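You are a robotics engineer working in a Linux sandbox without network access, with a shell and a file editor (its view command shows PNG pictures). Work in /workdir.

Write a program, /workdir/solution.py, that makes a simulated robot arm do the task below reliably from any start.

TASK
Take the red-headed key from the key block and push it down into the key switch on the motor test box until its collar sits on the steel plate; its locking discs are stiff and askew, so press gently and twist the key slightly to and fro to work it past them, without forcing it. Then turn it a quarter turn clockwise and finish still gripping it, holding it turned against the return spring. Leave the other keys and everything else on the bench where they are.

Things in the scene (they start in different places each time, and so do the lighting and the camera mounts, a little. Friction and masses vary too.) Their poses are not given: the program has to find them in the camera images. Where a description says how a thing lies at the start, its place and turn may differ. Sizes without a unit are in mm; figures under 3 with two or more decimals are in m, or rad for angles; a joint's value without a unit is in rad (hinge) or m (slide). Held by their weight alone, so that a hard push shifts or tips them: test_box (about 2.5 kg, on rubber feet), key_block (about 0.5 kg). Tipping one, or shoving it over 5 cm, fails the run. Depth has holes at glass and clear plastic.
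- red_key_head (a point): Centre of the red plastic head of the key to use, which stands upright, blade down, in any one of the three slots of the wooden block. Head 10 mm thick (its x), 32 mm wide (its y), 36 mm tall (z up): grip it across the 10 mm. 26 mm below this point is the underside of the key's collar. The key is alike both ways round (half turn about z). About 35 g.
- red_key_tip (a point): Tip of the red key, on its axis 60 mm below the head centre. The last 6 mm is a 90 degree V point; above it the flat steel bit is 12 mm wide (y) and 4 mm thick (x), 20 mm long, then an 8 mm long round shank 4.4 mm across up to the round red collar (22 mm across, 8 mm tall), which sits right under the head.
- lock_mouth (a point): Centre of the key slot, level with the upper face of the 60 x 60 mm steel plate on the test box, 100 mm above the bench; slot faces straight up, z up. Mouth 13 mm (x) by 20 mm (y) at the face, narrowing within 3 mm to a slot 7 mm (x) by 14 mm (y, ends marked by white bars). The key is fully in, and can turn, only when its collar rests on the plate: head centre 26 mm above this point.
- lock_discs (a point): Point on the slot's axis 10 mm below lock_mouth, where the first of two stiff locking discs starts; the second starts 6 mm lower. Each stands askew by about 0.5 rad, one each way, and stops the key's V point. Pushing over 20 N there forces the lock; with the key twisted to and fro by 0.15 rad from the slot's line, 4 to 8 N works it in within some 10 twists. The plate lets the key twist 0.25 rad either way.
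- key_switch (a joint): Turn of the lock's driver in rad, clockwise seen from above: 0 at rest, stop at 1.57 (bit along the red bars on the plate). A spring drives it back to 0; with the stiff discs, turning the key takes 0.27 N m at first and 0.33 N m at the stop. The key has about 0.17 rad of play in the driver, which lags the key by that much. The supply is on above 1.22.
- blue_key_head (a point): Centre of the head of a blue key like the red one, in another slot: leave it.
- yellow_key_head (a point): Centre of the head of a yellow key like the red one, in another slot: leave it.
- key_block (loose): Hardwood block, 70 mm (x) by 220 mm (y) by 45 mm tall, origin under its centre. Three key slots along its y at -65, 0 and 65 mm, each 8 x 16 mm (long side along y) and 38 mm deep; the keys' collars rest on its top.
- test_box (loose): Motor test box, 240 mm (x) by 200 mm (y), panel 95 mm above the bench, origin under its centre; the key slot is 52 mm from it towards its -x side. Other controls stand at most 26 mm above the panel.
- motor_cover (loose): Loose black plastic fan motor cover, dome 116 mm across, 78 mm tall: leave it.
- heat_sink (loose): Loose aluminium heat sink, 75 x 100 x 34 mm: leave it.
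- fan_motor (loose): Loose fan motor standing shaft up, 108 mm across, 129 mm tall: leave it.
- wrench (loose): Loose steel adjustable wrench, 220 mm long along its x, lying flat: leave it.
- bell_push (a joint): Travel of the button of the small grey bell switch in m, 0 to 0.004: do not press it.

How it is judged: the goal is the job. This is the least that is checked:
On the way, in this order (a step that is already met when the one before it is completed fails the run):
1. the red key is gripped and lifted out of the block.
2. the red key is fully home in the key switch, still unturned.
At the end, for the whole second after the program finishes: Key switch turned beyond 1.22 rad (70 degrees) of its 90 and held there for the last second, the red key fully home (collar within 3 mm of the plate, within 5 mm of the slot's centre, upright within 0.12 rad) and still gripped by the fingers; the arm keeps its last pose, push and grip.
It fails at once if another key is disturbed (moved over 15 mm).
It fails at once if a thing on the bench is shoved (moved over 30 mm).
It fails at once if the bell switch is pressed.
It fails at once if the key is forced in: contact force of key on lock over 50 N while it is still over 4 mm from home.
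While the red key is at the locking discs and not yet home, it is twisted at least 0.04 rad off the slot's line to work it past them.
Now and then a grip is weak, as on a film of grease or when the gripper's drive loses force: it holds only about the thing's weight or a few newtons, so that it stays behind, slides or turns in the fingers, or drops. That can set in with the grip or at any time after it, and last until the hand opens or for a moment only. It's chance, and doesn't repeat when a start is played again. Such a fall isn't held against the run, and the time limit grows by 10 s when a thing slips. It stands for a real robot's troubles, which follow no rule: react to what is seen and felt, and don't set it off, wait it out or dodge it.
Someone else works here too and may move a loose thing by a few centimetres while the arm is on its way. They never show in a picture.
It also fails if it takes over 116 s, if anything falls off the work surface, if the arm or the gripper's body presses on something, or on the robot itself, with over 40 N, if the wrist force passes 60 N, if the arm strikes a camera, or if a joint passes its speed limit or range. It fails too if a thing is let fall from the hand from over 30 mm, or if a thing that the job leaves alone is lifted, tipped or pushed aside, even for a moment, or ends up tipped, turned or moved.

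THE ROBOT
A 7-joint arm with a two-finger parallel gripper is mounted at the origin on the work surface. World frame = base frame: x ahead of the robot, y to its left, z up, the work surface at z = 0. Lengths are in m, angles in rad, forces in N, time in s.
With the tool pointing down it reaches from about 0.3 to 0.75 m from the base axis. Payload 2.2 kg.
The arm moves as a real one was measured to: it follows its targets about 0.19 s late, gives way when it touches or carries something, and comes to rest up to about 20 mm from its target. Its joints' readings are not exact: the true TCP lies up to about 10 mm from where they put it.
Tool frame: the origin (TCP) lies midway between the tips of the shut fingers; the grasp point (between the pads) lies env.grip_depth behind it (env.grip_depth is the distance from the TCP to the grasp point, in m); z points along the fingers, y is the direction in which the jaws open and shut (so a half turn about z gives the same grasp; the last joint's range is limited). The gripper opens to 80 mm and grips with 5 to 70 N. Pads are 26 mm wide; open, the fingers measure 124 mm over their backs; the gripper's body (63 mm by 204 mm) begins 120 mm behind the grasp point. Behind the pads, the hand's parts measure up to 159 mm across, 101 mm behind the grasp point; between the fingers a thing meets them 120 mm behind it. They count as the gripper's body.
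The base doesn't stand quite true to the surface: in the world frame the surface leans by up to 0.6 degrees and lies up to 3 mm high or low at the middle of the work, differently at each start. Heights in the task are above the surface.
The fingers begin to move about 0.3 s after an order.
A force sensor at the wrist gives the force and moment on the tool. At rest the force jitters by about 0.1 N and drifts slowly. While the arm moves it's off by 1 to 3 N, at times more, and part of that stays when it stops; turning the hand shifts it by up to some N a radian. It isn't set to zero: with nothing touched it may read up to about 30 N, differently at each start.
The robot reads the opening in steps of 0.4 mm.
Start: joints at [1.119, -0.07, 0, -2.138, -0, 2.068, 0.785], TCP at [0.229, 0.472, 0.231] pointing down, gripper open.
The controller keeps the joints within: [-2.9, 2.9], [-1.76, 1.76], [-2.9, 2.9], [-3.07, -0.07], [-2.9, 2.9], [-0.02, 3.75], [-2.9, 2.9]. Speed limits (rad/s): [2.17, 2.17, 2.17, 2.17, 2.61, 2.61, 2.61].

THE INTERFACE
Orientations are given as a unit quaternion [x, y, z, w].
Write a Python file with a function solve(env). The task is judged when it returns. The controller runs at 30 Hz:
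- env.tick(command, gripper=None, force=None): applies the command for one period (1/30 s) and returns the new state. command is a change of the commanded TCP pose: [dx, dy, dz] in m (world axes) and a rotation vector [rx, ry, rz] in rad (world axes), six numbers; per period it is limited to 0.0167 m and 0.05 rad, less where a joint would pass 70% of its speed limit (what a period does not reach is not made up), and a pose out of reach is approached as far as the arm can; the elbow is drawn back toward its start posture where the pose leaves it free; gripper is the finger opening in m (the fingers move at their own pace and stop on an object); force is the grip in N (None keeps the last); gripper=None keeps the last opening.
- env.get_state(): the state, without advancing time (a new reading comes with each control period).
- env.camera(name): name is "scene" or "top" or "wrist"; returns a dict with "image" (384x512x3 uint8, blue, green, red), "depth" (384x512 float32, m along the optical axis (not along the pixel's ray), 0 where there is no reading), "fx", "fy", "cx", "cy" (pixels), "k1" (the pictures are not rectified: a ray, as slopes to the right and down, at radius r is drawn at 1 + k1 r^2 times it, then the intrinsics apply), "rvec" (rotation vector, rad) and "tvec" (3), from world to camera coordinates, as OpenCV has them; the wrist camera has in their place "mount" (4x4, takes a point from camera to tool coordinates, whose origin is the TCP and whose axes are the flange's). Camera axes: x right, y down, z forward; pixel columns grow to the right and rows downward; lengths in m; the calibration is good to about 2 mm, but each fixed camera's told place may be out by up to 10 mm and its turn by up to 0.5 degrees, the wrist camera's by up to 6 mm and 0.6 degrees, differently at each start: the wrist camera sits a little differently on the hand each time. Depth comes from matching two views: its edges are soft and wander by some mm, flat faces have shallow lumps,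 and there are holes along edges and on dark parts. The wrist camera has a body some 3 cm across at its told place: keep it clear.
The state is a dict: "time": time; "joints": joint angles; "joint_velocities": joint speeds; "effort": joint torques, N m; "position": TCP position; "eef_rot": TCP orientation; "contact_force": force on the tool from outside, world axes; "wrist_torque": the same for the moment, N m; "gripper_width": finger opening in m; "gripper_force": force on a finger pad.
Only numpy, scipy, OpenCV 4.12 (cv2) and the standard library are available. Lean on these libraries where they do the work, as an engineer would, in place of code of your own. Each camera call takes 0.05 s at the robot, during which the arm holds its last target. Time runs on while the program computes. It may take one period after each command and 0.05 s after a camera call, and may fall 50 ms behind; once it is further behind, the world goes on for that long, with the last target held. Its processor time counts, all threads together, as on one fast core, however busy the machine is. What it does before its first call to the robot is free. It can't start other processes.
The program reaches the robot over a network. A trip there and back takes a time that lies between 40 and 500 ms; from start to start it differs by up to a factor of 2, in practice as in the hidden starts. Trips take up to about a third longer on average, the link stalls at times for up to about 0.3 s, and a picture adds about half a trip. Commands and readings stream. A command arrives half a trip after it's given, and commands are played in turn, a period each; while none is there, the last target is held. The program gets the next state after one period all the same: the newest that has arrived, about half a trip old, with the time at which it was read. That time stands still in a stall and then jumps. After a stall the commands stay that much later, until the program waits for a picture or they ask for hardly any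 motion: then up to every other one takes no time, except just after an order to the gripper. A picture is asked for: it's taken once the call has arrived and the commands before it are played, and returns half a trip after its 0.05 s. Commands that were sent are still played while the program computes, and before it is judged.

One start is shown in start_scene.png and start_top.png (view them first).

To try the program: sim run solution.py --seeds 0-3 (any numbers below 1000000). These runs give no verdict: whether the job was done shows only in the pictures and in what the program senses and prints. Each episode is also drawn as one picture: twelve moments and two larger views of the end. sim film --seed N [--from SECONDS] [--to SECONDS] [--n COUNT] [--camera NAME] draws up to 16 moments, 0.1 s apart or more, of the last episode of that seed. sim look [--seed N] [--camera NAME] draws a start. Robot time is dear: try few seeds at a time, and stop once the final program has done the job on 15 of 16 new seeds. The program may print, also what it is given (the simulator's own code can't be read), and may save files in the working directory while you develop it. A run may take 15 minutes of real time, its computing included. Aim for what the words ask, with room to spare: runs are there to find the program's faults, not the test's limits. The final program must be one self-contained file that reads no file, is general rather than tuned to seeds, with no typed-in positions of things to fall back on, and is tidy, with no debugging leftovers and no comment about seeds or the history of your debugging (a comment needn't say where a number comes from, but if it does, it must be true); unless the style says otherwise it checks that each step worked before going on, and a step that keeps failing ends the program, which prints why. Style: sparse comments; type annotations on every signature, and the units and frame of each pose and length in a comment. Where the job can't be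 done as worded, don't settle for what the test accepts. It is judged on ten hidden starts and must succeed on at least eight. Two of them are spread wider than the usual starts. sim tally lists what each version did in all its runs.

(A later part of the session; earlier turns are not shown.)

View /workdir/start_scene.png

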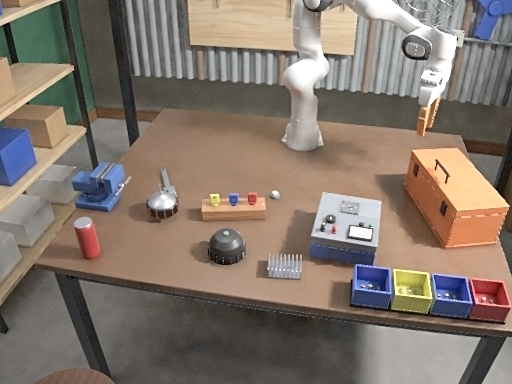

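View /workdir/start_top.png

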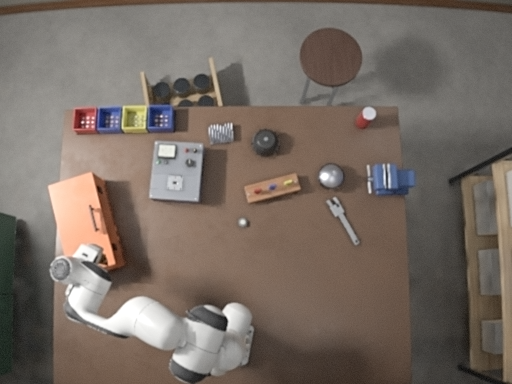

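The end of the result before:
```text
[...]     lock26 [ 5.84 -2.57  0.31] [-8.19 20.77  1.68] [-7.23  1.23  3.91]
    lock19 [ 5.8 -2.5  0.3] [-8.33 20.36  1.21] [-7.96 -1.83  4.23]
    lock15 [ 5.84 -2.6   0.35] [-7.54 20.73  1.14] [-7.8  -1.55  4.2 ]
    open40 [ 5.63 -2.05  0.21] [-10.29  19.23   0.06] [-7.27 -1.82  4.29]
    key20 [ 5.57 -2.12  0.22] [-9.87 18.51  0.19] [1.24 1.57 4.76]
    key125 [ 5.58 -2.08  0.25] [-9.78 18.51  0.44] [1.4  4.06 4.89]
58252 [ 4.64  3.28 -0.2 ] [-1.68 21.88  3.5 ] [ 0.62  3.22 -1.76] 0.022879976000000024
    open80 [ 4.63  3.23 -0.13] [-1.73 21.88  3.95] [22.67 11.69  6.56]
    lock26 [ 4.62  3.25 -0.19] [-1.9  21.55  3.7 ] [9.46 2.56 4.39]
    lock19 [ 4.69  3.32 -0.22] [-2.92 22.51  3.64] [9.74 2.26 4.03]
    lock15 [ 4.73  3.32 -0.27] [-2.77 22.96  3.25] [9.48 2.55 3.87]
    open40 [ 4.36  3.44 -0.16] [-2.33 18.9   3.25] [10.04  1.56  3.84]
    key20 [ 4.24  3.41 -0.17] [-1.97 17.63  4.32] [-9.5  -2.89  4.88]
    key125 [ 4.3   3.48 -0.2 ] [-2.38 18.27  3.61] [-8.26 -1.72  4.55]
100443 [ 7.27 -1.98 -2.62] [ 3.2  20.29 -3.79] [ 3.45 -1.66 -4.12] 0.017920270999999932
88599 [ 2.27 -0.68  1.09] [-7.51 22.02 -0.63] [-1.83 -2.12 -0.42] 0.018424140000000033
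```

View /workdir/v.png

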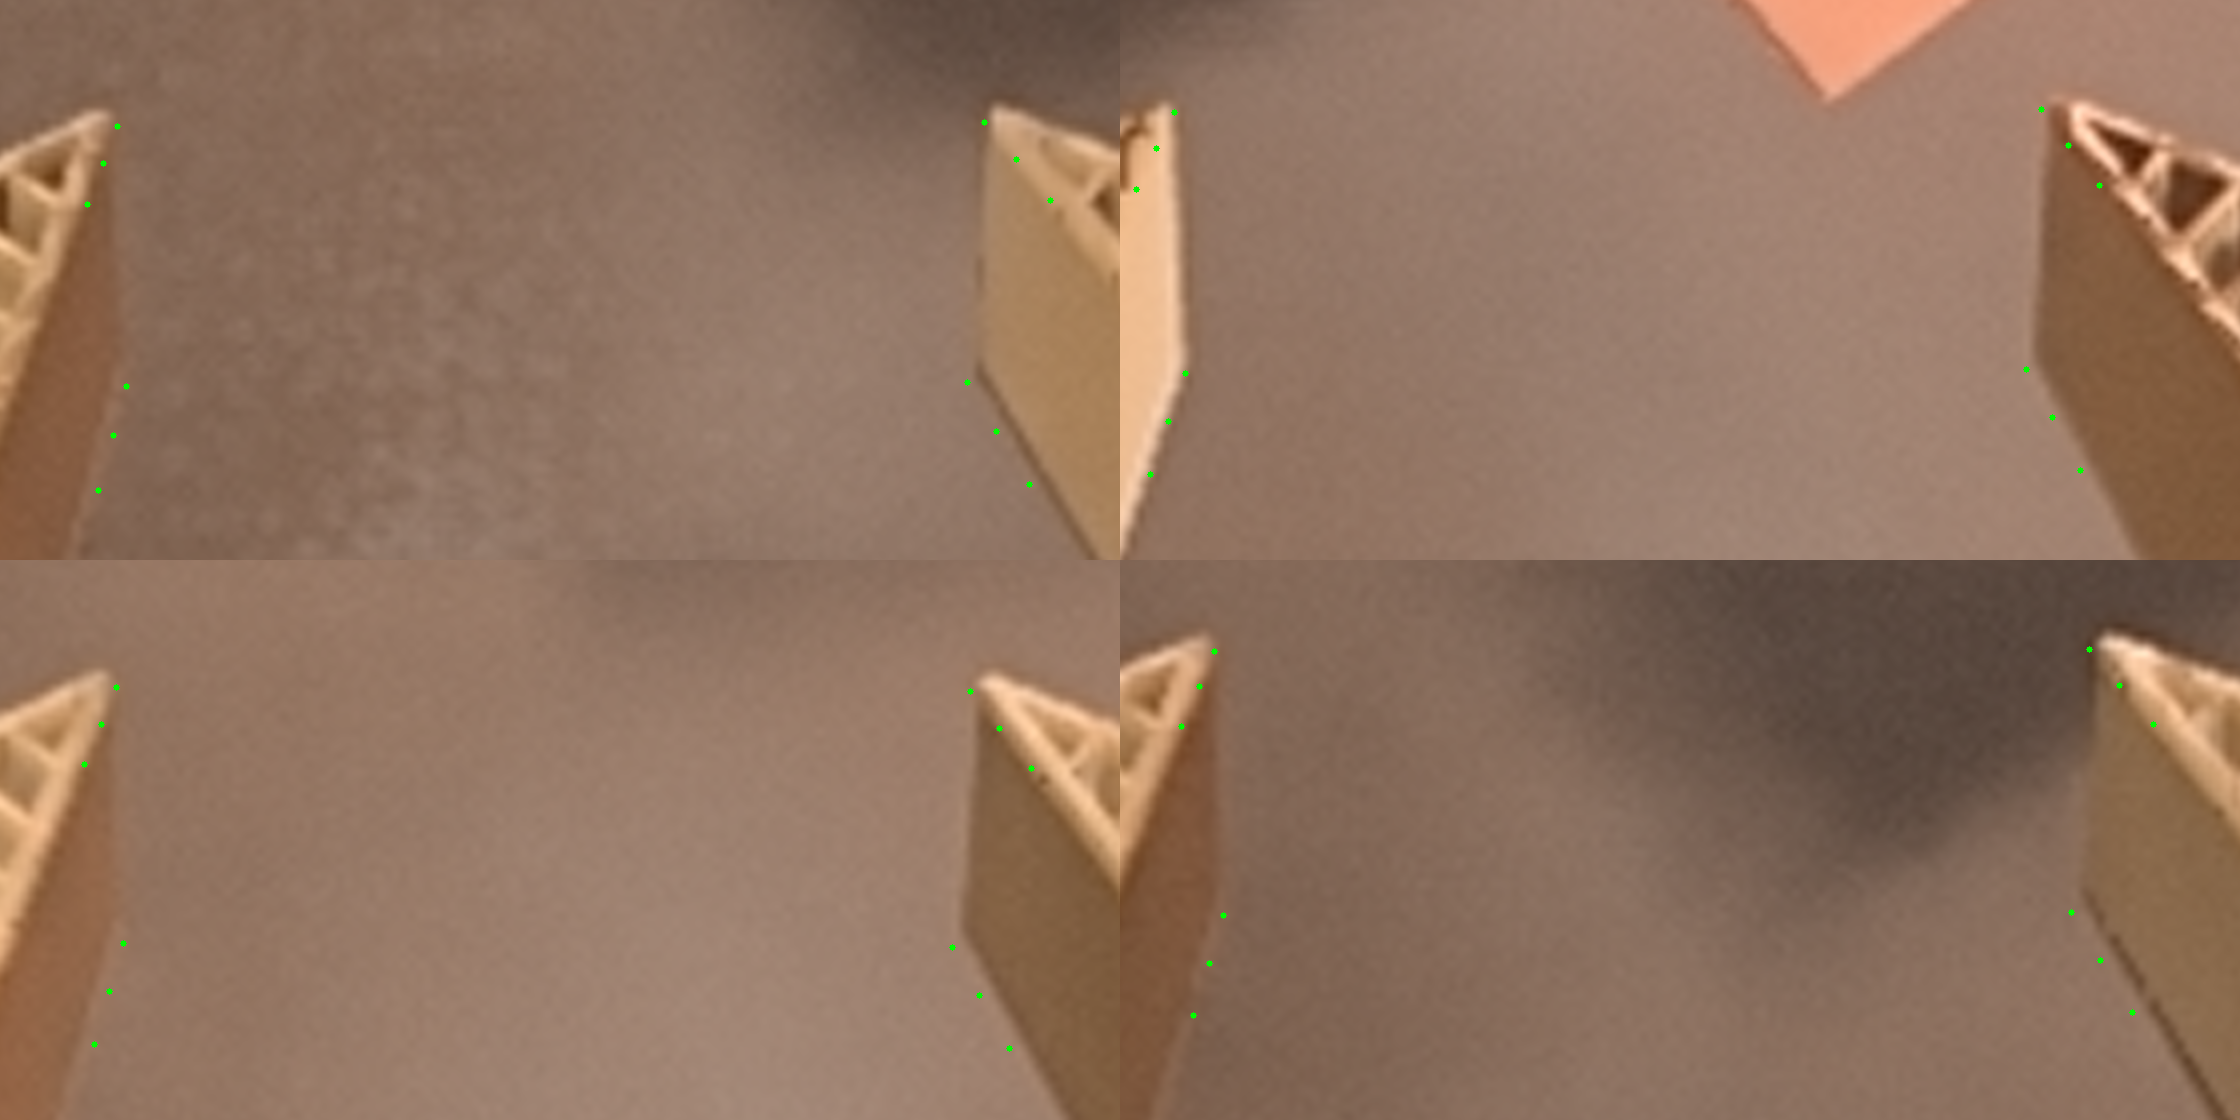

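```bash
cd /workdir; sed -i 's/^FINGER_FRONT = .*/FINGER_FRONT = 0.011/; s/^FINGER_ROOT = .*/FINGER_ROOT = -0.124/' vis.py
cat > wrap.txt <<'E'


import pickle as _pk, builtins as _b, traceback as _tb
_solve = solve
class _Env:
    def __init__(s, env): s.e=env; s.grip_depth=env.grip_depth; s.log=[]; s.pics=[]; s.msgs=[]
    def get_state(s): return s.e.get_state()
    def tick(s, c, gripper=None, force=None):
        gripper, force = _fault(s, gripper, force)
        st=s.e.tick(c, gripper, force); s.log.append(dict(st, cmd=np.array(c), g=gripper)); return st
    def camera(s, n):
        c=s.e.camera(n); s.pics.append(dict(c, name=n, state=s.e.get_state())); return c
def _fault(s, g, f): return g, f
def solve(env):
    global print
    e=_Env(env); name='logs/r_%06d.pkl'%(int(abs(env.get_state()['contact_force']).sum()*1e6)%1000000)
    def print(*a): e.msgs.append((env.get_state()['time'],a)); _b.print('%.1f'%env.get_state()['time'],*a)
    np.set_printoptions(precision=4,suppress=True,linewidth=200)
    try: _solve(e)
    except Exception: _b.print(_tb.format_exc())
    finally:
        s=e.log[-1]; s0=e.log[0]
        _b.print(name,'END dF',(s['contact_force']-s0['contact_force']).round(1),'dT',(s['wrist_torque']-s0['wrist_torque']).round(2),'w',s['gripper_width'],s['gripper_force'])
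        _pk.dump((e.log,e.pics,e.msgs),open(name,'wb'))
E
cat > v1.txt <<'E'

def wrap(a, period=2*np.pi): return (a+period/2)%period-period/2

def find_key(view, near):
    m=view.red()&view.valid&(np.linalg.norm(view.points[...,:2]-near[:2],axis=-1)<.08)&(abs(view.points[...,2]-near[2]-.018)<.02)
    p=view.points[m]; top=np.percentile(p[:,2],75); p=p[p[:,2]>top-.004]
    ax=np.linalg.eigh(np.cov(p[:,:2].T))[1][:,1]
    return Pose(np.r_[p[:,:2].mean(0),top-.018],down(np.arctan2(ax[1],ax[0])%np.pi))

def find_lock(view, guess):
    d=view.points-guess.p
    m=view.valid&(np.hypot(d[...,0],d[...,1])<.08)&(abs(d[...,2]+.005)<.015)
    z=np.median(view.points[m][:,2])+.005; yaw=yaw_of(guess.r); c=np.r_[guess.p[:2],z]
    im,h=view.flatten(c,yaw,100,.001)
    g=np.log(cv2.cvtColor(im,cv2.COLOR_BGR2GRAY).astype(np.float32)+10)
    dark=cv2.GaussianBlur(cv2.morphologyEx(g,cv2.MORPH_BLACKHAT,np.ones((9,9)))*(abs(h-z)<.004),(0,0),2)
    pk=np.argwhere((dark==cv2.dilate(dark,np.ones((7,7))))&(dark>.15))[:,::-1]
    P=[]
    for u,v in pk:
        M=cv2.moments(np.maximum(cv2.getRectSubPix(dark,(7,7),(float(u),float(v)))-.6*dark[v,u],0)); P.append(complex(u-103+M['m10']/M['m00'],v-103+M['m01']/M['m00']))
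    P=np.array(P); best=None; Q=24*np.array([1-1j,1+1j,-1+1j,-1-1j])
    for a in P:
        for b in P:
            r=(b-a)/48j
            if abs(abs(r)-1)>.04 or abs(np.angle(r))>.5: continue
            e=abs((a+(Q-Q[0])*r)[:,None]-P); ok=e.min(1)<2; S=P[e.argmin(1)][ok]
            r=((S-S.mean())*np.conj(Q[ok]-Q[ok].mean())).sum(); r/=abs(r); o=S.mean()-r*Q[ok].mean()
            sc=ok.sum()-abs(o)/100
            if best is None or sc>best[0]: best=(sc,o,r)
    o=best[1]*np.exp(1j*yaw)*1e-3; print('screws',best[0])
    return Pose(c+[o.real,o.imag,0],down(yaw+np.angle(best[2])))

class Arm:
    def __init__(self, env):
        self.env=env; self.state=env.get_state(); self.ref=self.pose; self.trail=deque([self.ref]*24,maxlen=24)
        self.recent=deque([self.state]*8,maxlen=8); self.zero=np.zeros(6); self.tare()
    @property
    def pose(self): return Pose(np.array(self.state['position']),Rotation.from_quat(self.state['eef_rot']))
    def wrench(self,n=3): return np.mean([np.r_[s['contact_force'],s['wrist_torque']] for s in list(self.recent)[-n:]],0)-self.zero
    def tare(self): self.zero=self.zero+self.wrench(8)
    def error(self,t):
        p=self.pose; return np.r_[t.p-p.p,(t.r*p.r.inv()).as_rotvec()]
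    def step(self, ref, press=None, g=None, f=None):
        self.trail.append(ref)
        E=np.array([self.error(t) for t in list(self.trail)[:20:4]])
        v=1.5*np.clip(0,E.min(0),E.max(0))
        if press is not None:
            F=self.wrench(); v[:2]=.6*v[:2]+.001*F[:2]; v[2]=.0018*(F[2]-press); v[5]=0
        self.state=self.env.tick(np.r_[ref.p-self.ref.p,(ref.r*self.ref.r.inv()).as_rotvec()]+v*DT,g,f); self.ref=ref; self.recent.append(self.state)
    def move(self,goal,v=.3,w=1.,press=None):
        s=self.ref; d=goal.p-s.p; rv=(goal.r*s.r.inv()).as_rotvec(); L=np.linalg.norm(d)
        n=int(30*max(.2,1.5*L/v,np.sqrt(6*L/1.2),1.5*np.linalg.norm(rv)/w))
        for i in range(1,n+1):
            u=i/n;u=u*u*(3-2*u); self.step(Pose(s.p+u*d,Rotation.from_rotvec(u*rv)*s.r),press)
    def settle(self,tol=.001,tmax=3):
        for i in range(int(tmax*30)):
            self.step(self.ref); e=self.error(self.ref)
            if i>12 and np.linalg.norm(e[:3])<tol and np.linalg.norm(self.recent[0]['position']-self.state['position'])<.0006: break
        print('settle',round(i/30,1),(e*1e3).round(1))
    def grip(self,w,f,t=1.2):
        for i in range(int(t*30)): self.step(self.ref,None,w if i==0 else None,f if i==0 else None)
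    def look(self):
        c=self.env.camera('wrist'); self.state=self.env.get_state(); return View(c,self.pose@self.mount)

def solve(env):
    a=Arm(env); lock,by,key,ky=coarse(env.camera('top')); a.mount=calibrate_mount(env.camera('wrist'),a.state['gripper_width'])
    lock=Pose(np.r_[lock,.1],down(by+np.pi/2)); key=Pose(np.r_[key,.071],down(ky+np.pi/2))
    off=lambda P,x,h: Pose(P.apply(np.array([x,0,-h])),P.r)
    a.grip(.04,20,.04); a.move(off(a.ref,0,.06)); a.move(off(key,-.02,.2)); a.move(off(key,-.02,.06)); a.settle(.004)
    key=find_key(a.look(),key.p); print('key',key.p,yaw_of(key.r))
    a.move(off(key,0,.03)); a.settle(.002)
    key=find_key(a.look(),key.p); print('key',key.p,yaw_of(key.r))
    a.move(off(key,0,-.014),.08); a.settle(.0015); a.look(); a.tare()
    a.grip(0,60,1.5); print('grip',a.state['gripper_width'],a.state['gripper_force'],a.wrench()); a.look()
    held=a.pose.inv()@key; print('held',held.p,held.r.as_rotvec()); held=Pose(held.p*[1,0,1],Rotation.from_rotvec(held.r.as_rotvec()*[0,1,0]))
    a.move(off(a.ref,0,.05),.08); a.move(off(a.ref,0,.1)); 
    at=lambda x,h: off(lock,x,h+.06)@held.inv()
    a.move(at(-.035,.05)); a.settle(.004)
    lock=find_lock(a.look(),lock); print('lock',lock.p,yaw_of(lock.r))
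    a.move(at(0,.012),.1); a.settle(.0015)
    lock=find_lock(a.look(),lock); print('lock',lock.p,yaw_of(lock.r))
    a.move(at(0,.01),.1); a.settle(.001); a.tare()
    depth=lambda: (lock.inv()@a.pose@held).apply(np.array([0,0,.06]))
    for i in range(150):
        a.step(a.ref,6)
        if a.wrench()[2]>4: break
    print('contact',depth(),a.wrench()); base=a.ref
    turn=lambda t: off(lock,0,.07)@Pose(np.zeros(3),Rotation.from_euler('z',t))@held.inv()
    for i in range(1,900):
        a.step(turn(.17*np.sin(i*2*np.pi/36)),6.5)
        if i%18==0:
            print('twist',depth(),a.wrench().round(2),a.state['gripper_width'])
            if depth()[2]>.031: break
    for i in range(30): a.step(a.ref,6)
    print('home',depth(),a.wrench()); a.look()
    for i in range(1,130):
        a.step(turn(i*.015),5)
        if i%8==0: print('turn',i*.015,yaw_of(lock.r)-yaw_of(a.pose.r),depth(),a.wrench().round(2),a.state['gripper_width'])
        if abs(a.wrench()[5])>.7: break
    for i in range(30): a.step(a.ref,5)
    print('end',yaw_of(lock.r)-yaw_of(a.pose.r),depth(),a.wrench()); a.look()
E
(cat vis.py; sed -n '3,/^def down/p' base.py | head -n -1; cat v1.txt wrap.txt) > dev.py; sim run dev.py --seeds 0-1
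```

```text
seed 0: ran (50.71 s, 0.06 s of it while the program computed)
  peaks (forces smoothed over 0.04 s; joint_speed as a share of its limit): {'wrist_N': 9.37, 'joint_speed': 0.36}
  printed:
    6.6 settle 1.7 [-1.  -0.5  0.5 -3.   1.2 -2. ]
    7.0 key [0.4991 0.0005 0.0751] 1.8255868105867368
    9.9 settle 2.5 [ 0.1 -0.7  0.7 -3.3 -0.5  0.9]
    10.3 key [0.499  0.0008 0.0752] 1.8724489196792662
    14.1 settle 3.0 [-1.7 -0.2  0.9 -0.9  3.  -0.3]
    16.0 grip 0.0078119999999999995 60.00033795833588 [ 0.0287 -0.1766 -0.3584 -0.0082  0.0009  0.0025]
    16.4 held [ 0.0002 -0.002  -0.0143] [ 0.0047 -0.0006  0.0002]
    21.8 settle 2.3 [  0.   -3.6  -0.4 -14.8  -0.9  -6.4]
    22.1 screws 3.8662037083609198
    22.1 lock [ 0.6064 -0.2112  0.1045] 1.8441918862276838
    25.8 settle 3.0 [ 2.  -1.2 -0.3  4.7 -0.4  1.5]
    26.5 screws 1.9928290162933726
    26.5 lock [ 0.6071 -0.211   0.1045] 1.8451793242640484
    29.7 settle 3.0 [-0.8  0.4  1.4  1.6 -0.3  2.3]
    33.7 contact [0.     0.0013 0.016 ] [-0.4217  0.8257  4.0424  0.2824  0.1731  0.0168]
    34.3 twist [-0.      0.0013  0.0164] [-0.36  0.75  5.83  0.44  0.18  0.05] 0.0078119999999999995
    34.9 twist [0.0002 0.0012 0.0167] [-0.74  0.57  5.55  0.02  0.2   0.02] 0.0078119999999999995
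    35.5 twist [0.0003 0.0011 0.0175] [-0.11 -0.36  5.93  0.16 -0.08  0.05] 0.0078119999999999995
    36.1 twist [0.0003 0.0012 0.0175] [-0.67 -0.3   6.37 -0.11  0.31  0.02] 0.0078119999999999995
    36.7 twist [0.0015 0.0005 0.0214] [ 1.3  -0.28  2.75 -0.02 -0.43  0.05] 0.0078119999999999995
    37.3 twist [0.0014 0.0006 0.0224] [ 0.5  -0.9   4.83 -0.05 -0.13 -0.03] 0.0078119999999999995
    37.9 twist [0.0013 0.0006 0.0226] [ 0.19  0.37  5.8   0.17 -0.12 -0.02] 0.0078119999999999995
    38.5 twist [0.0011 0.0007 0.0233] [-0.64  0.39  6.27  0.19  0.23 -0.04] 0.0078119999999999995
    39.1 twist [0.0007 0.0006 0.0234] [ 0.26  1.26  5.66  0.43 -0.11 -0.01] 0.0078119999999999995
    39.7 twist [0.0006 0.0006 0.0237] [-1.19  1.01  7.97  0.37  0.57 -0.03] 0.0078119999999999995
    40.3 twist [0.0003 0.0004 0.0237] [-0.3   1.61  7.42  0.58 -0.02  0.01] 0.0078119999999999995
    40.9 twist [0.001  0.0005 0.0259] [ 0.6   0.35  3.66  0.22 -0.25 -0.06] 0.0078119999999999995
    41.5 twist [0.0007 0.0008 0.0308] [ 1.95  0.99  0.57  0.38 -0.67 -0.01] 0.0078119999999999995
    42.1 twist [0.001  0.0007 0.0348] [ 1.4   0.7   3.48  0.26 -0.26 -0.01] 0.0078119999999999995
    43.1 home [0.0006 0.0007 0.0347] [ 0.4086  0.735   5.2982  0.2697 -0.0938  0.0067]
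    43.8 turn 0.12 -0.026291478519869793 [0.0006 0.0007 0.0347] [ 0.23  0.87  5.73  0.29 -0.04  0.  ] 0.0078119999999999995
    44.1 turn 0.24 0.020441838615341323 [0.0004 0.0009 0.0347] [ 0.63  0.79  5.46  0.45 -0.19  0.02] 0.0078119999999999995
    44.3 turn 0.36 0.1038433294658665 [0.0003 0.0011 0.0347] [ 0.93  1.72  5.03  0.56 -0.26  0.06] 0.0078119999999999995
    44.6 turn 0.48 0.21333509094934633 [0.0002 0.0011 0.0347] [ 0.95  1.92  5.38  0.61 -0.21  0.06] 0.0078119999999999995
    44.9 turn 0.6 0.340120774567388 [0.0002 0.0011 0.0347] [ 1.45  1.68  4.82  0.54 -0.35  0.16] 0.0078119999999999995
    45.1 turn 0.72 0.4529138218452762 [0.0002 0.0012 0.0347] [ 0.96  1.15  5.28  0.53 -0.25  0.24] 0.0078119999999999995
    45.4 turn 0.84 0.5706528224905982 [0.0002 0.0012 0.0347] [ 1.28  1.53  5.15  0.47 -0.26  0.28] 0.0078119999999999995
    45.6 turn 0.96 0.6414992526459782 [0.0002 0.0012 0.0347] [ 0.98  0.84  5.31  0.44 -0.24  0.28] 0.0078119999999999995
    45.9 turn 1.08 0.7866401529100799 [0.0002 0.0013 0.0347] [ 1.64  1.31  5.13  0.4  -0.2   0.29] 0.0078119999999999995
    46.2 turn 1.2 0.9220574773704382 [0.0001 0.0013 0.0347] [ 1.25  1.2   4.93  0.36 -0.15  0.3 ] 0.0078119999999999995
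    46.5 turn 1.3199999999999998 1.0452992312086864 [0.     0.0013 0.0346] [ 1.63  1.67  4.54  0.32 -0.11  0.31] 0.0078119999999999995
    46.7 turn 1.44 1.1652343151063715 [0.     0.0014 0.0346] [ 1.21  1.44  4.97  0.33 -0.14  0.32] 0.0078119999999999995
    47.0 turn 1.56 1.2812382218146716 [-0.      0.0013  0.0346] [ 1.87  1.29  4.86  0.27 -0.17  0.33] 0.0078119999999999995
    47.3 turn 1.68 1.4047217325799193 [-0.0001  0.0013  0.0346] [ 1.87  0.89  4.74  0.23 -0.16  0.34] 0.0078119999999999995
    47.5 turn 1.7999999999999998 1.5244618278264865 [-0.0002  0.0013  0.0346] [ 1.92  0.28  4.62  0.19 -0.12  0.36] 0.0078119999999999995
    47.8 turn 1.92 1.64420685764533 [-0.0003  0.0013  0.0346] [ 2.    0.41  4.71  0.17 -0.09  0.38] 0.0078119999999999995
    48.8 end 1.8915069710120072 [-0.0004  0.0012  0.0346] [1.595  0.0295 5.3132 0.0891 0.1358 0.4028]
    logs/r_919291.pkl END dF [0.8 0.4 4.8] dT [0.11 0.13 0.41] w 0.0078119999999999995 60.04967540502548
seed 1: ran (79.01 s, 0.12 s of it while the program computed)
  peaks (forces smoothed over 0.04 s; joint_speed as a share of its limit): {'wrist_N': 11.19, 'joint_speed': 0.28}
  printed:
    9.6 settle 3.0 [ 1.5 -0.5 -0.   4.5 -1.5  0.7]
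    10.0 key [ 0.4601 -0.3741  0.0743] 1.1520567302989664
    13.4 settle 3.0 [-1.5  1.1  1.4  0.9 -0.6 -0.4]
    13.9 key [ 0.4608 -0.3744  0.0745] 1.1540707447485359
    17.7 settle 3.0 [-0.5  0.4 -0.1  1.5  2.3 -0.7]
    19.6 grip 0.0078119999999999995 59.99913901090622 [ 0.043  -0.3759  0.429  -0.0241 -0.0292 -0.0004]
    20.0 held [ 0.     -0.0001 -0.0134] [0.0028 0.0007 0.0003]
    28.2 settle 3.0 [-1.7 -2.  -2.3 -0.4 -6.6  7.6]
    28.7 screws 3.701591007790077
    28.7 lock [0.57   0.3312 0.1036] 1.49783694652998
    32.3 settle 3.0 [-4.5 -2.9  1.8 -4.6  8.8  7.9]
    32.7 screws 1.9873823657701681
    32.7 lock [0.5694 0.3324 0.1034] 1.496016363500278
    35.9 settle 3.0 [-1.4 -0.8  0.8  0.6 -1.4 -1.5]
    40.3 contact [0.0011 0.0008 0.0161] [ 0.176  -0.1025  4.009  -0.0067  0.0394  0.012 ]
    40.9 twist [0.0012 0.001  0.0166] [-1.36 -0.33  6.92 -0.23  0.62  0.06] 0.0078119999999999995
    41.5 twist [0.001  0.0011 0.0166] [-1.18 -0.96  7.99 -0.19  0.47  0.  ] 0.0078119999999999995
    42.1 twist [0.0017 0.0002 0.0176] [ 0.   -0.89  5.91 -0.31  0.11  0.07] 0.0078119999999999995
    42.7 twist [0.0016 0.0005 0.0175] [-0.51 -0.02  5.79  0.03  0.33 -0.  ] 0.0078119999999999995
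    43.3 twist [ 0.0016 -0.0002  0.0211] [ 1.78  0.62  3.23  0.22 -0.56  0.07] 0.0078119999999999995
    43.9 twist [0.0011 0.0002 0.0218] [ 1.22  0.96  4.09  0.52 -0.24 -0.03] 0.0078119999999999995
    44.5 twist [ 0.0014 -0.0001  0.0221] [ 0.82  0.72  5.51  0.16 -0.08  0.  ] 0.0078119999999999995
    45.1 twist [0.0012 0.0003 0.0225] [-0.45  1.21  5.72  0.49  0.23 -0.04] 0.0078119999999999995
    45.7 twist [0.0016 0.0002 0.0226] [-0.59 -0.23  7.67  0.08  0.34  0.  ] 0.0078119999999999995
    46.3 twist [0.0015 0.0004 0.0231] [-2.01  0.49  9.    0.21  0.79 -0.05] 0.0078119999999999995
    46.9 twist [0.0019 0.0003 0.0227] [-0.8   0.63  7.6   0.17  0.46 -0.  ] 0.0078119999999999995
    47.5 twist [0.0015 0.0003 0.0229] [-0.35  0.9   7.23  0.45  0.42 -0.05] 0.0078119999999999995
    48.1 twist [ 0.0014 -0.0001  0.0224] [ 0.36  0.35  6.5   0.29  0.14 -0.  ] 0.0078119999999999995
    48.7 twist [0.0014 0.0003 0.0225] [-0.78  1.24  5.51  0.54  0.36 -0.04] 0.0078119999999999995
    49.3 twist [0.0017 0.0001 0.0225] [-0.14  0.37  7.02  0.21  0.28  0.01] 0.0078119999999999995
    49.9 twist [0.0013 0.0003 0.0225] [-0.29  1.48  5.46  0.61  0.3  -0.05] 0.0078119999999999995
    50.5 twist [0.0016 0.     0.0225] [-0.15  0.26  8.22  0.21  0.3   0.  ] 0.0078119999999999995
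    51.1 twist [0.0013 0.0002 0.0225] [-0.27  1.8   4.84  0.66  0.2  -0.05] 0.0078119999999999995
    51.7 twist [ 0.0014 -0.0001  0.0226] [ 0.11  0.72  7.37  0.24  0.11 -0.  ] 0.0078119999999999995
    52.3 twist [0.0011 0.0001 0.0226] [ 0.42  1.8   5.34  0.75 -0.05 -0.06] 0.0078119999999999995
    52.9 twist [ 0.0009 -0.0005  0.0223] [ 0.88  1.11  6.13  0.28 -0.27  0.  ] 0.0078119999999999995
    53.5 twist [0.0011 0.0001 0.0226] [ 0.04  1.89  6.2   0.68  0.01 -0.06] 0.0078119999999999995
    54.1 twist [ 0.0008 -0.0004  0.0224] [ 0.57  0.26  6.2   0.28 -0.11  0.01] 0.0078119999999999995
    54.7 twist [0.0011 0.0002 0.0228] [-0.01  1.34  6.07  0.56  0.15 -0.06] 0.0078119999999999995
    55.3 twist [ 0.0011 -0.0003  0.0226] [ 0.81  0.64  7.04  0.22 -0.   -0.  ] 0.0078119999999999995
    55.9 twist [0.001  0.0002 0.0227] [ 0.2   1.7   5.94  0.73  0.08 -0.05] 0.0078119999999999995
    56.5 twist [ 0.0013 -0.0001  0.0227] [ 0.06 -0.2   7.7   0.17  0.1  -0.01] 0.0078119999999999995
    57.1 twist [0.0011 0.0001 0.0227] [ 0.63  1.81  5.7   0.7  -0.06 -0.06] 0.0078119999999999995
    57.7 twist [ 0.0013 -0.0001  0.0227] [-0.01  0.39  7.95  0.14  0.2  -0.01] 0.0078119999999999995
    58.3 twist [0.0011 0.0002 0.0227] [ 0.07  2.31  4.6   0.7   0.03 -0.06] 0.0078119999999999995
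    58.9 twist [ 0.0014 -0.0001  0.0226] [ 0.43  0.54  7.29  0.12  0.15 -0.01] 0.0078119999999999995
    59.5 twist [0.0012 0.0002 0.0227] [-0.03  1.24  5.69  0.57  0.22 -0.06] 0.0078119999999999995
    60.1 twist [ 0.0015 -0.      0.0226] [-0.39  0.37  7.24  0.2   0.13  0.  ] 0.0078119999999999995
    60.7 twist [0.0013 0.0003 0.0229] [-0.87  1.33  7.22  0.47  0.41 -0.06] 0.0078119999999999995
    61.3 twist [ 0.0013 -0.0002  0.0226] [ 0.05  0.53  7.19  0.2   0.17 -0.  ] 0.0078119999999999995
    61.9 twist [0.0013 0.0003 0.0228] [ 0.01  1.28  6.83  0.57  0.29 -0.06] 0.0078119999999999995
    62.5 twist [ 0.0011 -0.0004  0.0224] [ 0.38  0.85  5.78  0.25  0.01 -0.01] 0.0078119999999999995
    63.1 twist [0.0012 0.0003 0.0226] [-0.61  1.48  6.34  0.58  0.31 -0.05] 0.0078119999999999995
    63.7 twist [ 0.0014 -0.0001  0.0225] [-0.2   0.47  7.44  0.24  0.16 -0.  ] 0.0078119999999999995
    64.3 twist [0.0012 0.0002 0.0225] [ 0.    1.37  5.28  0.69  0.1  -0.05] 0.0078119999999999995
    64.8 twist [ 0.0015 -0.0001  0.0226] [-0.06  1.01  8.87  0.17  0.17  0.  ] 0.0078119999999999995
    65.5 twist [0.0012 0.0001 0.0226] [ 0.53  1.84  5.    0.74 -0.   -0.05] 0.0078119999999999995
    66.1 twist [ 0.0015 -0.0001  0.0226] [-0.19  0.    7.82  0.19  0.15 -0.  ] 0.0078119999999999995
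    66.7 twist [0.0011 0.0002 0.0226] [ 0.49  2.2   5.24  0.82 -0.02 -0.06] 0.0078119999999999995
    67.3 twist [ 0.0014 -0.0002  0.0226] [0.12 0.35 7.92 0.18 0.1  0.  ] 0.0078119999999999995
    67.9 twist [0.0012 0.0002 0.0226] [ 0.32  1.52  6.12  0.69  0.1  -0.05] 0.0078119999999999995
    68.5 twist [ 0.001  -0.0004  0.0224] [ 1.15  1.03  5.82  0.33 -0.15 -0.01] 0.0078119999999999995
    69.1 twist [0.0011 0.0001 0.0226] [ 0.29  1.23  5.75  0.65  0.09 -0.06] 0.0078119999999999995
    69.7 twist [ 0.001  -0.0005  0.0224] [ 0.57  0.37  6.29  0.23 -0.09  0.  ] 0.0078119999999999995
    71.3 home [ 0.0011 -0.0004  0.0225] [ 0.8746  0.1781  6.2376  0.1634 -0.143  -0.0161]
    72.0 turn 0.12 -0.05024443149370739 [ 0.0011 -0.0003  0.0225] [ 0.81  0.53  6.06  0.25 -0.08 -0.02] 0.0078119999999999995
    72.2 turn 0.24 0.025432706480966072 [ 0.0007 -0.      0.0224] [ 0.96  2.11  4.79  0.78 -0.26 -0.02] 0.0078119999999999995
    72.5 turn 0.36 0.11300511227121124 [0.0007 0.0004 0.0225] [ 0.86  2.79  4.58  1.04 -0.28 -0.  ] 0.0078119999999999995
    72.7 turn 0.48 0.21560660949458765 [0.0005 0.0005 0.0226] [ 1.57  2.8   3.98  1.02 -0.32 -0.01] 0.0078119999999999995
    73.0 turn 0.6 0.35297946925821466 [0.0003 0.0007 0.023 ] [ 1.56  2.28  4.15  0.98 -0.39 -0.01] 0.0078119999999999995
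    73.3 turn 0.72 0.4710243957504474 [0.0001 0.0009 0.0232] [ 1.88  2.37  3.83  0.92 -0.43  0.04] 0.0078119999999999995
    73.6 turn 0.84 0.5885326342826678 [-0.0001  0.001   0.0233] [ 1.5   1.98  3.89  0.88 -0.48  0.09] 0.0078119999999999995
    73.8 turn 0.96 0.6986981795733749 [-0.0002  0.0012  0.0233] [ 2.14  1.8   3.83  0.88 -0.54  0.13] 0.0078119999999999995
    74.1 turn 1.08 0.8147059114942958 [-0.0004  0.0014  0.0233] [ 1.62  1.44  4.42  0.77 -0.47  0.19] 0.0078119999999999995
    74.4 turn 1.2 0.9267934502763655 [-0.0004  0.0016  0.0234] [ 1.25  1.61  4.13  0.72 -0.42  0.26] 0.0078119999999999995
    74.6 turn 1.3199999999999998 1.045030205108897 [-0.0004  0.0017  0.0234] [ 1.13  0.96  4.53  0.64 -0.39  0.28] 0.0078119999999999995
    74.9 turn 1.44 1.1675698904960008 [-0.0003  0.002   0.0232] [0.01 0.37 7.26 0.32 0.   0.29] 0.0078119999999999995
    75.2 turn 1.56 1.2869050301129112 [-0.0004  0.0023  0.0227] [-2.31 -1.19 10.04 -0.18  0.86  0.24] 0.0078119999999999995
    75.4 turn 1.68 1.4060203680337153 [-0.0005  0.0025  0.0223] [-4.05 -2.44 10.57 -0.51  1.34  0.18] 0.0078119999999999995
    75.7 turn 1.7999999999999998 1.5377725110496332 [-0.0008  0.0025  0.0219] [-3.51 -1.87  9.28 -0.45  1.12  0.07] 0.0078119999999999995
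    76.0 turn 1.92 1.6622323148784244 [-0.0012  0.0025  0.0214] [-2.12 -1.63  7.37 -0.27  0.69 -0.04] 0.0078119999999999995
    77.0 end 1.9206635247467767 [-0.0019  0.002   0.0207] [ 0.9674 -0.5081  4.1959  0.1286 -0.473  -0.2364]
    logs/r_882690.pkl END dF [ 1.2 -0.1  4.2] dT [ 0.09 -0.51 -0.2 ] w 0.0078119999999999995 60.04431366920471
seed 0 drawn, picture: /workdir/pics/film_8_0.png
seed 1 drawn, picture: /workdir/pics/film_8_1.png
2 run
```

```bash
cd /workdir; cat > show.py <<'E'
import pickle,cv2,numpy as np,sys
I=[]
for f in sys.argv[1:]:
    l,p,m=pickle.load(open('logs/r_%s.pkl'%f,'rb'))
    for c in [c for c in p if c['name']=='wrist'][1:]:
        im=cv2.resize(c['image'][160:290,210:340],None,fx=3,fy=3,interpolation=cv2.INTER_CUBIC);cv2.putText(im,'%s %.1f'%(f,c['state']['time']),(5,20),0,.6,(0,255,0),2);I.append(im)
while len(I)%5:I.append(I[0]*0)
cv2.imwrite('v.png',np.vstack([np.hstack(I[i:i+5]) for i in range(0,len(I),5)]))
E
python3 show.py 919291 882690
```

View /workdir/v.png

View /workdir/pics/film_8_0.png

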